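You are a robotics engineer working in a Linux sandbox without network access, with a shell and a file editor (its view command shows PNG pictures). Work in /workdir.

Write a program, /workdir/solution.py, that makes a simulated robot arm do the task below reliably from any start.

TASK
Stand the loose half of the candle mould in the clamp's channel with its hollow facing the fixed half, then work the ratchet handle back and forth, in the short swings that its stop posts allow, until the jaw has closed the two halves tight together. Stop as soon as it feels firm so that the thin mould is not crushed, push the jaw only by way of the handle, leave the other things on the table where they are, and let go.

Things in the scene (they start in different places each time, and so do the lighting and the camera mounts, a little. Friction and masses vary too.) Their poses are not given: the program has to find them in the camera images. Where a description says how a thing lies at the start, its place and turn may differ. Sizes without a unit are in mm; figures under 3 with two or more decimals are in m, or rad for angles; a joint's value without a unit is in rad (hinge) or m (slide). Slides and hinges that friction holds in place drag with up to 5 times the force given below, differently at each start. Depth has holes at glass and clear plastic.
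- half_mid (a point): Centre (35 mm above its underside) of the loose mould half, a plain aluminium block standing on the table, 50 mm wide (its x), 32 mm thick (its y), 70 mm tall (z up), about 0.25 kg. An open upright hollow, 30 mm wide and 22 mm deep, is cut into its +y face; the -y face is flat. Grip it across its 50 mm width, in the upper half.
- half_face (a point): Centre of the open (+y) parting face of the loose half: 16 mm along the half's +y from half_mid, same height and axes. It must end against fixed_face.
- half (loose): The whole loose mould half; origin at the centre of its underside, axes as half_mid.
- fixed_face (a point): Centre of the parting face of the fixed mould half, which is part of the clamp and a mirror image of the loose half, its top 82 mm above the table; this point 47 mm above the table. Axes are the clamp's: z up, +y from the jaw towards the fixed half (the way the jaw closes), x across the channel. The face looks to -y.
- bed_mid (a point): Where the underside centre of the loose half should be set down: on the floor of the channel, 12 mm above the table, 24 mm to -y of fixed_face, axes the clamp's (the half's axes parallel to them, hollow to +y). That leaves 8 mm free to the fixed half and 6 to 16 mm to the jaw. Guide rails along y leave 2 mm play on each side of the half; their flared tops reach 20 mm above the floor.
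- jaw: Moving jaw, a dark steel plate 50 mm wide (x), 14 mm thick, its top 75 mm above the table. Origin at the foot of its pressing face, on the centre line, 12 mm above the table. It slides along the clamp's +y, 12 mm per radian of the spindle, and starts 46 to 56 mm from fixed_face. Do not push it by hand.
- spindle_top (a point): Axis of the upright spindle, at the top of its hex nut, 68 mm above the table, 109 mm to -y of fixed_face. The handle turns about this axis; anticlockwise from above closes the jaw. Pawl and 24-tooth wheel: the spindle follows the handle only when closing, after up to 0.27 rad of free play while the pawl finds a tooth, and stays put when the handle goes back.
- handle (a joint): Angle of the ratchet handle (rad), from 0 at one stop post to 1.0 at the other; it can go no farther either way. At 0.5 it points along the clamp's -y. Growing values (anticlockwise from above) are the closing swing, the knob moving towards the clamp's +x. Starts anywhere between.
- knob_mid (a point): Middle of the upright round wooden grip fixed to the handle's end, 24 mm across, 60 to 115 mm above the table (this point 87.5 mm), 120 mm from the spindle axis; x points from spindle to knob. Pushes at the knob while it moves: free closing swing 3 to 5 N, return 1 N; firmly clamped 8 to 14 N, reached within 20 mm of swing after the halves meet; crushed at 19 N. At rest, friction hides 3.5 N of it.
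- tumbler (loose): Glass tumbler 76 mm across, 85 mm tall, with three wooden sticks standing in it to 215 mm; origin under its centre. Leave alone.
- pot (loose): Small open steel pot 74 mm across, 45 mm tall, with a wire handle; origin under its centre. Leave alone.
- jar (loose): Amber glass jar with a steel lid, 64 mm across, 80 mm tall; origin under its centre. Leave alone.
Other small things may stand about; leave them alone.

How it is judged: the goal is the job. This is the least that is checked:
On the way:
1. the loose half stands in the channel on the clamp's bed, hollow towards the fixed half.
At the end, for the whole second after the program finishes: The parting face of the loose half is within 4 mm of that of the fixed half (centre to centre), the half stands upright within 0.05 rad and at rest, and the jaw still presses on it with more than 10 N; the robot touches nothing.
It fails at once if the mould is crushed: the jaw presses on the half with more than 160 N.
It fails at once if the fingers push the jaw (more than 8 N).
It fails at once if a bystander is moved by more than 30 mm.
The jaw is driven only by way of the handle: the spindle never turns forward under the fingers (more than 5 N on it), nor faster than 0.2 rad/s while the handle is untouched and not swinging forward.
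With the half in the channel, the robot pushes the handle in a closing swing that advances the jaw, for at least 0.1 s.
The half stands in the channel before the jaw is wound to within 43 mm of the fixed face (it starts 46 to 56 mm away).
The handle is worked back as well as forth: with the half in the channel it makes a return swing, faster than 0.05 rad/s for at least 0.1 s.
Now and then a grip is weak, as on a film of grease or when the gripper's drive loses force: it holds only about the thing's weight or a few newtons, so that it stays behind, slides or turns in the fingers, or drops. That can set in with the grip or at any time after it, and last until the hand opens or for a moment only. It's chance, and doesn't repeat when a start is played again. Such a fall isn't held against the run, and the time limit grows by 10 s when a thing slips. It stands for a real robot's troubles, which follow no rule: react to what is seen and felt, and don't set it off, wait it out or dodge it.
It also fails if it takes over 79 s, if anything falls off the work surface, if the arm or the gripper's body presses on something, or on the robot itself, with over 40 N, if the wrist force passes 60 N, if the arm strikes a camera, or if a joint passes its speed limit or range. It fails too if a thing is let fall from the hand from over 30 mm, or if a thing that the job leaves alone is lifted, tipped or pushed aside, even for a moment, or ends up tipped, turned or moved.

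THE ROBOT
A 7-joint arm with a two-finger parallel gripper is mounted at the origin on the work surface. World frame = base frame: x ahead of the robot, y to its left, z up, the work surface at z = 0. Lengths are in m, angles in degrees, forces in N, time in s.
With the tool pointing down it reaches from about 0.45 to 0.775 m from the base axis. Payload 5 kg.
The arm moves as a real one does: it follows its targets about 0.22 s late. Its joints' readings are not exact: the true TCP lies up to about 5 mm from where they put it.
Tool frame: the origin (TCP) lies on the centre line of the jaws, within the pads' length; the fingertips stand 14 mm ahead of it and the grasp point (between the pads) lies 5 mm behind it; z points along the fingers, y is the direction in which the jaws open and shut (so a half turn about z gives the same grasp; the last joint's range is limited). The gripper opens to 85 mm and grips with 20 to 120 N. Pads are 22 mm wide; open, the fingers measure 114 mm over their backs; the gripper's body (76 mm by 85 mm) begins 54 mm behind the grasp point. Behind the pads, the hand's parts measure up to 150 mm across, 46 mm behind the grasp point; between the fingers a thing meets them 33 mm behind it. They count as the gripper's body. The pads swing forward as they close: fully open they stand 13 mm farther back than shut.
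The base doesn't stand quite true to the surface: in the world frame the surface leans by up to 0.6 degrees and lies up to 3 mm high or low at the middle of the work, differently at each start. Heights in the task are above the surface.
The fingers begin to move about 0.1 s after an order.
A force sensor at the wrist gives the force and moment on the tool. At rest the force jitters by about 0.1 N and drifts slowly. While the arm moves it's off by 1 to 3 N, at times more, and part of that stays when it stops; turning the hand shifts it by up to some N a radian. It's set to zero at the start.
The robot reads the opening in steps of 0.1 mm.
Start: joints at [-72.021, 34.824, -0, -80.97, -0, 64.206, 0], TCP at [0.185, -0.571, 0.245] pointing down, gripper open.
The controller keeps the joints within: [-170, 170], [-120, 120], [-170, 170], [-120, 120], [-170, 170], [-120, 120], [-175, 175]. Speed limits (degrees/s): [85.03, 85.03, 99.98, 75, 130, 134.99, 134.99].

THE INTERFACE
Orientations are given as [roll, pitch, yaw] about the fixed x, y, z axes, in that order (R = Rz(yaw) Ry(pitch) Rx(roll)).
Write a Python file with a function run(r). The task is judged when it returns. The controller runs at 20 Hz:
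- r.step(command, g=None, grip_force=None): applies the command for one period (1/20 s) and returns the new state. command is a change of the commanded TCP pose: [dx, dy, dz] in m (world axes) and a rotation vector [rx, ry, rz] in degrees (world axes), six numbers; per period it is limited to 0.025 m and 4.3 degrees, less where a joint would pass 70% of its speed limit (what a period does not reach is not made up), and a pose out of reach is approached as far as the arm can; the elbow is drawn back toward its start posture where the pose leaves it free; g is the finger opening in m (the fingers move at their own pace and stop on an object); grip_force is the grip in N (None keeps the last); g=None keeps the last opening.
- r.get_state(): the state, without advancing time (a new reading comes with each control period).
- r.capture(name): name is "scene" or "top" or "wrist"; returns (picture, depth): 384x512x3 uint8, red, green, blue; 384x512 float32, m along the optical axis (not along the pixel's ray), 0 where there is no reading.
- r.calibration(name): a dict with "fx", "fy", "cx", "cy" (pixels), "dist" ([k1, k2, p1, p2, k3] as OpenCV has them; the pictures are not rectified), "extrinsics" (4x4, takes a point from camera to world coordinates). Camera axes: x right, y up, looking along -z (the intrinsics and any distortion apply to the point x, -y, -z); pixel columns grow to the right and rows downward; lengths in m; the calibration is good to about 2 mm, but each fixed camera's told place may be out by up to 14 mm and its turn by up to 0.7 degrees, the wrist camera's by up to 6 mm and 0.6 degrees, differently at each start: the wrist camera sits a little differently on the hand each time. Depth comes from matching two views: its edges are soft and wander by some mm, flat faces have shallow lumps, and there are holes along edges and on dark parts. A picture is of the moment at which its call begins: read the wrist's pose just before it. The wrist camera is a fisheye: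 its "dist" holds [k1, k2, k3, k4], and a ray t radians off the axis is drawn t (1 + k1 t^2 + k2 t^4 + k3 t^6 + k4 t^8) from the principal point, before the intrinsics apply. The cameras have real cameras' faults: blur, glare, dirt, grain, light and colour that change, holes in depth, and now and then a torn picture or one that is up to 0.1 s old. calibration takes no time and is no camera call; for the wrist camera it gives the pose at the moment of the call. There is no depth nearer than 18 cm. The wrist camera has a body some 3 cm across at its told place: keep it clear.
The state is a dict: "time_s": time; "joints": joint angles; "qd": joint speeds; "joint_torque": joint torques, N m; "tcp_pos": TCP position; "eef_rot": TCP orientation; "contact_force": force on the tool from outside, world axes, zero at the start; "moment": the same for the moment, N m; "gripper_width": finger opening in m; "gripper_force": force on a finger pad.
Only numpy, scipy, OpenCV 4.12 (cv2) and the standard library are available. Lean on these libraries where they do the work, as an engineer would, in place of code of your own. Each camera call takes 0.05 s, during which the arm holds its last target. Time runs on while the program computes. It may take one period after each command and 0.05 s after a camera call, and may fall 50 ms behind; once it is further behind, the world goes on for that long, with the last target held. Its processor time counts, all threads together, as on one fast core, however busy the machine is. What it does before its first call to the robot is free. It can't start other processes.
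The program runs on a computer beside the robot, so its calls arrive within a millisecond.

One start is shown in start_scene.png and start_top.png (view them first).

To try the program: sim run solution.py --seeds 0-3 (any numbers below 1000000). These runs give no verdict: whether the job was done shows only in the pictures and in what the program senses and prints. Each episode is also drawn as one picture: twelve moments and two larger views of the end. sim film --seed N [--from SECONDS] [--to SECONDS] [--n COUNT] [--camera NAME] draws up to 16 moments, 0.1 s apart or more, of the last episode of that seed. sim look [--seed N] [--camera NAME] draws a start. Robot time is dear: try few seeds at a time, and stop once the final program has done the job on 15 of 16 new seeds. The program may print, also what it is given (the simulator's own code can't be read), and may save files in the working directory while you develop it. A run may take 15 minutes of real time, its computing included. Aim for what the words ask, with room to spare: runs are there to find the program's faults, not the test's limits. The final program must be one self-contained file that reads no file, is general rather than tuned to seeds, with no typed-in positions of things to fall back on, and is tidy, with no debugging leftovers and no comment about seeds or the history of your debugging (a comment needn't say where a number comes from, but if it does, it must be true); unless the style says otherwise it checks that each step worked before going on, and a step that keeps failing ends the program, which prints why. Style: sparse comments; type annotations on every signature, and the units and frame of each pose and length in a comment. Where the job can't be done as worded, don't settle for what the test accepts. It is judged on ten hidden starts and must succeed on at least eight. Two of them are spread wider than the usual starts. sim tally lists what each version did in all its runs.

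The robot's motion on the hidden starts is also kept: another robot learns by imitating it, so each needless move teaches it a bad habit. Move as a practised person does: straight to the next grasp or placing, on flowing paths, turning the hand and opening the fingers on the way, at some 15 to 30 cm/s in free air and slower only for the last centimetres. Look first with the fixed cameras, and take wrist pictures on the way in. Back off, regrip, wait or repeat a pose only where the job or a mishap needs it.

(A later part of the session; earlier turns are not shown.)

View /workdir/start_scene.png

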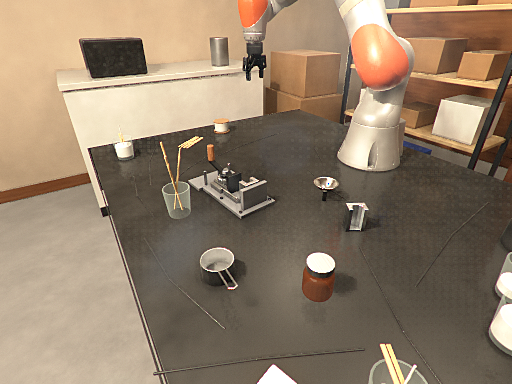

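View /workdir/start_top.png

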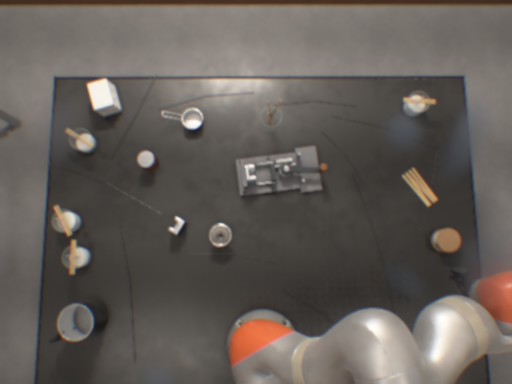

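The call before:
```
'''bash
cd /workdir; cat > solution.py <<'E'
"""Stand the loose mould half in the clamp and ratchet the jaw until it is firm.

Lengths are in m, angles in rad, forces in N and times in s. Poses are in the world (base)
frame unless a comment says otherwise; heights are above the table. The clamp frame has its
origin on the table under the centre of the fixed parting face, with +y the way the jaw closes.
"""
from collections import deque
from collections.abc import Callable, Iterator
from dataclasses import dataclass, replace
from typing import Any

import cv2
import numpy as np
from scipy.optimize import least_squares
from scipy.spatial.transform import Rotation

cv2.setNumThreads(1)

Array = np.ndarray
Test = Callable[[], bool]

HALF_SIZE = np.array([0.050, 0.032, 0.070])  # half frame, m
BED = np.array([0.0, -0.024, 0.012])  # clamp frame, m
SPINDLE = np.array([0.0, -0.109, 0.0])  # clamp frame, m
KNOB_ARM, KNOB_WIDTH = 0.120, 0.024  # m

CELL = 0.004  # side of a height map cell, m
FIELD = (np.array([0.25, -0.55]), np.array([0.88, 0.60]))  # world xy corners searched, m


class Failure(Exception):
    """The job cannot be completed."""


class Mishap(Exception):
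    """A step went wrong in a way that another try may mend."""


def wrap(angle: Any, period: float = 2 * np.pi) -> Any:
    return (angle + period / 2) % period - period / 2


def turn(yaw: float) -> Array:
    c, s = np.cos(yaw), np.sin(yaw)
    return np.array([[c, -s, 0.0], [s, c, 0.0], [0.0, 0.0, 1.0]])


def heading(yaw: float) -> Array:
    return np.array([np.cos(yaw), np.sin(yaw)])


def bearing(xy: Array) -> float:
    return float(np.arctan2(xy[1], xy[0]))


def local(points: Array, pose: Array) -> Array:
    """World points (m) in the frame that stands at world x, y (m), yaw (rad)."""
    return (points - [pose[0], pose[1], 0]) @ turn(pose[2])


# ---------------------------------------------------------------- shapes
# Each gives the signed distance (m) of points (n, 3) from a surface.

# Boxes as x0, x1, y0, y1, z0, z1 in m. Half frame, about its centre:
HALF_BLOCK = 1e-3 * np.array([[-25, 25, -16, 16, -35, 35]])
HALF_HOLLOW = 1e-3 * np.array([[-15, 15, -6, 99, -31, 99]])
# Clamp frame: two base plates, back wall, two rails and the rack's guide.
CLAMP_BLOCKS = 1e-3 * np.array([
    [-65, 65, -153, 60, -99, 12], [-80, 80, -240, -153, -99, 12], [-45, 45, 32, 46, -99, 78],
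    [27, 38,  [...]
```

```text
seed 6: ran (22.57 s, 0.33 s of it while the program computed)
  peaks (forces smoothed over 0.04 s; joint_speed as a share of its limit): {'wrist_N': 12.05, 'joint_speed': 0.52}
  printed:
    [-3.8955  1.8679 -3.5488] 0.14288634061813354 [ 0.37  0.53  0.29 -1.4   1.    0.76  0.2  -0.7 ]
    6 [0.0001 0.0002 0.0025 0.0003 0.0045]
      3.9 s  clamp at [ 0.528  0.103 -0.069], gap 0.0501 m, handle 0.16 rad
    8 Half(pose=array([0.5376, 0.2933, 4.9211]), rest=array([[1., 0., 0.],
           [0., 1., 0.],
           [0., 0., 1.]]), quality=0.9650067294751009) [0.0003 0.0003 0.0137]
    edge 416 [-2.3046 -2.2609]
    edge 420 [-2.044 -2.425]
    edge 419 [-2.1021 -2.3111]
    edge 415 [-2.1926 -2.2992]
    edge 404 [-1.233  -2.2379]
    edge 426 [-1.4042 -2.0522]
     11.1 s  set down 0.0002 [-1.3491 -0.4568  3.7228]
    bed 774 [ 0.0004 -0.0251 -0.0029] 0.9526774595267746
     12.6 s  the half stands in the channel
     15.2 s  turned 0.70 left 0.81
     18.3 s  turned 0.79 left 0.02
     20.0 s  firm at 10.3 N on the knob
    free 4.449794813990594 past 0.050263486930444135 at 0.7284268969154437
     20.0 s  turned 0.07 left -0.05
     21.2 s  done
    d/log2213066.pkl
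seed 7: ran (45.66 s, 0.36 s of it while the program computed)
  peaks (forces smoothed over 0.04 s; joint_speed as a share of its limit): {'wrist_N': 24.29, 'joint_speed': 0.38}
  printed:
    [-0.2652  1.0688 -0.1583] 0.15370076894760132 [ 0.36  0.51  0.3   0.35  1.01  0.75  0.16 -1.75]
    5 [0.0025 0.004  0.0041 0.0005 0.01  ]
      3.4 s  clamp at [ 0.495 -0.063 -0.136], gap 0.0533 m, handle 0.17 rad
    7 Half(pose=array([0.5072, 0.3006, 0.4802]), rest=array([[1., 0., 0.],
           [0., 1., 0.],
           [0., 0., 1.]]), quality=0.9925465838509316) [0.0003 0.0001 0.0122]
    edge 136 [ 0.6274 -1.5913]
    edge 141 [0.9555 0.2795]
    edge 146 [0.9812 3.5822]
     14.7 s  the half slipped
    6 Half(pose=array([0.5033, 0.1873, 0.3028]), rest=array([[1., 0., 0.],
           [0., 1., 0.],
           [0., 0., 1.]]), quality=0.9872286079182631) [0.0005 0.0002 0.0027]
    edge 129 [0.9964 4.5919]
     25.5 s  the half slipped
    6 Half(pose=array([0.5038, 0.1875, 0.2759]), rest=array([[1., 0., 0.],
           [0., 1., 0.],
           [0., 0., 1.]]), quality=0.9828947368421053) [0.0002 0.0001 0.0038]
    edge 119 [ 0.8862 -0.7028]
    edge 129 [0.7853 1.6769]
    edge 123 [ 0.9342 -0.3009]
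    edge 147 [0.8345 1.0627]
    edge 148 [0.8043 1.1795]
    edge 155 [ 1.0636 -2.1007]
     33.4 s  set down -0.0002 [-0.4509  0.8601  4.7809]
    bed 725 [-0.0006 -0.0261 -0.0063] 0.9726027397260274
     35.0 s  the half stands in the channel
     37.5 s  turned 0.74 left 1.04
     40.0 s  turned 0.79 left 0.25
     43.0 s  firm at 10.6 N on the knob
    free 4.723001495003701 past 0.05903660766734509 at 0.7131460230068111
     43.0 s  turned 0.31 left -0.06
     44.2 s  done
    d/log2213340.pkl
seed 8: ran (32.27 s, 0.32 s of it while the program computed)
  peaks (forces smoothed over 0.04 s; joint_speed as a share of its limit): {'wrist_N': 18.65, 'joint_speed': 0.39}
  printed:
    [0.1834 2.1498 0.412 ] 0.11945712566375732 [ 0.38  0.51  0.27 -0.52  1.11  0.73  0.17 -1.22]
    6 [0.0015 0.0021 0.0022 0.0001 0.0055]
      3.6 s  clamp at [ 0.549 -0.007  0.138], gap 0.0475 m, handle 0.15 rad
    6 Half(pose=array([0.5138, 0.2767, 5.8365]), rest=array([[1., 0., 0.],
           [0., 1., 0.],
           [0., 0., 1.]]), quality=0.984516129032258) [0.0003 0.0002 0.0097]
    edge 157 [ 1.3442 -2.5281]
    edge 157 [1.5077 0.2987]
    edge 168 [1.61   6.6275]
     14.5 s  the half slipped
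    5 Half(pose=array([0.5268, 0.1774, 6.0365]), rest=array([[1., 0., 0.],
           [0., 1., 0.],
           [0., 0., 1.]]), quality=0.9823129251700681) [0.0002 0.0001 0.0024]
    edge 192 [0.7804 2.5761]
    edge 183 [ 0.7967 -1.1064]
    edge 184 [ 0.7529 -2.1364]
    edge 197 [0.7528 2.9996]
    edge 205 [0.7829 0.0346]
     22.0 s  set down 0.0000 [-1.3161 -0.3089  8.7933]
    bed 700 [ 0.0001 -0.0242 -0.0125] 0.9676214196762142
     23.6 s  the half stands in the channel
     26.1 s  turned 0.76 left 0.53
     29.7 s  firm at 10.4 N on the knob
    free 4.458923712372781 past 0.07463467239766486 at 0.7256422742499182
     29.7 s  turned 0.61 left -0.07
     30.9 s  done
    d/log2213182.pkl
seed 9: ran (36.5 s, 0.35 s of it while the program computed)
  peaks (forces smoothed over 0.04 s; joint_speed as a share of its limit): {'wrist_N': 19.28, 'joint_speed': 0.54}
  printed:
    [-4.5741  0.827  -1.1764] 0.12584978342056274 [ 0.21  0.55  0.41 -1.92  1.08  0.71  0.2  -1.05]
    6 [0.0004 0.0005 0.0028 0.0004 0.007 ]
      3.8 s  clamp at [0.537 0.028 0.137], gap 0.0524 m, handle 0.76 rad
    9 Half(pose=array([0.5372, 0.4017, 4.4694]), rest=array([[1., 0., 0.],
           [0., 1., 0.],
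           [0., 0., 1.]]), quality=0.9656992084432717) [0.0002 0.0003 0.0138]
    edge 455 [-2.0114 -1.4006]
    edge 458 [-1.9243 -1.2311]
    edge 457 [-1.795 -1.205]
    edge 475 [-1.6074 -1.389 ]
    edge 537 [-0.0902  4.0589]
     14.8 s  the half slipped
    6 Half(pose=array([0.5423, 0.2254, 5.3265]), rest=array([[1., 0., 0.],
           [0., 1., 0.],
           [0., 0., 1.]]), quality=0.9571263035921205) [0.0002 0.0002 0.005 ]
    edge 448 [-1.5793 -1.4853]
    edge 450 [-1.825  -1.4687]
    edge 454 [-1.5924 -1.5414]
    edge 465 [-1.6297 -1.5119]
    edge 476 [-1.5478 -1.2116]
    edge 476 [-1.3228 -1.6518]
     22.5 s  set down 0.0002 [-2.3981  1.1508 10.2695]
    bed 719 [ 0.0007 -0.0258 -0.0032] 0.9165628891656289
     24.1 s  the half stands in the channel
     27.7 s  turned 0.71 left 0.99
     30.3 s  turned 0.82 left 0.17
     33.9 s  firm at 9.9 N on the knob
    free 4.0308523178100595 past 0.15423527290940953 at 0.7127501359766011
     33.9 s  turned 0.32 left -0.15
     35.1 s  done
    d/log2213273.pkl
seed 6 drawn, picture: /workdir/pics/film_25_6.png
seed 7 drawn, picture: /workdir/pics/film_25_7.png
seed 8 drawn, picture: /workdir/pics/film_25_8.png
seed 9 drawn, picture: /workdir/pics/film_25_9.png
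4 run
```

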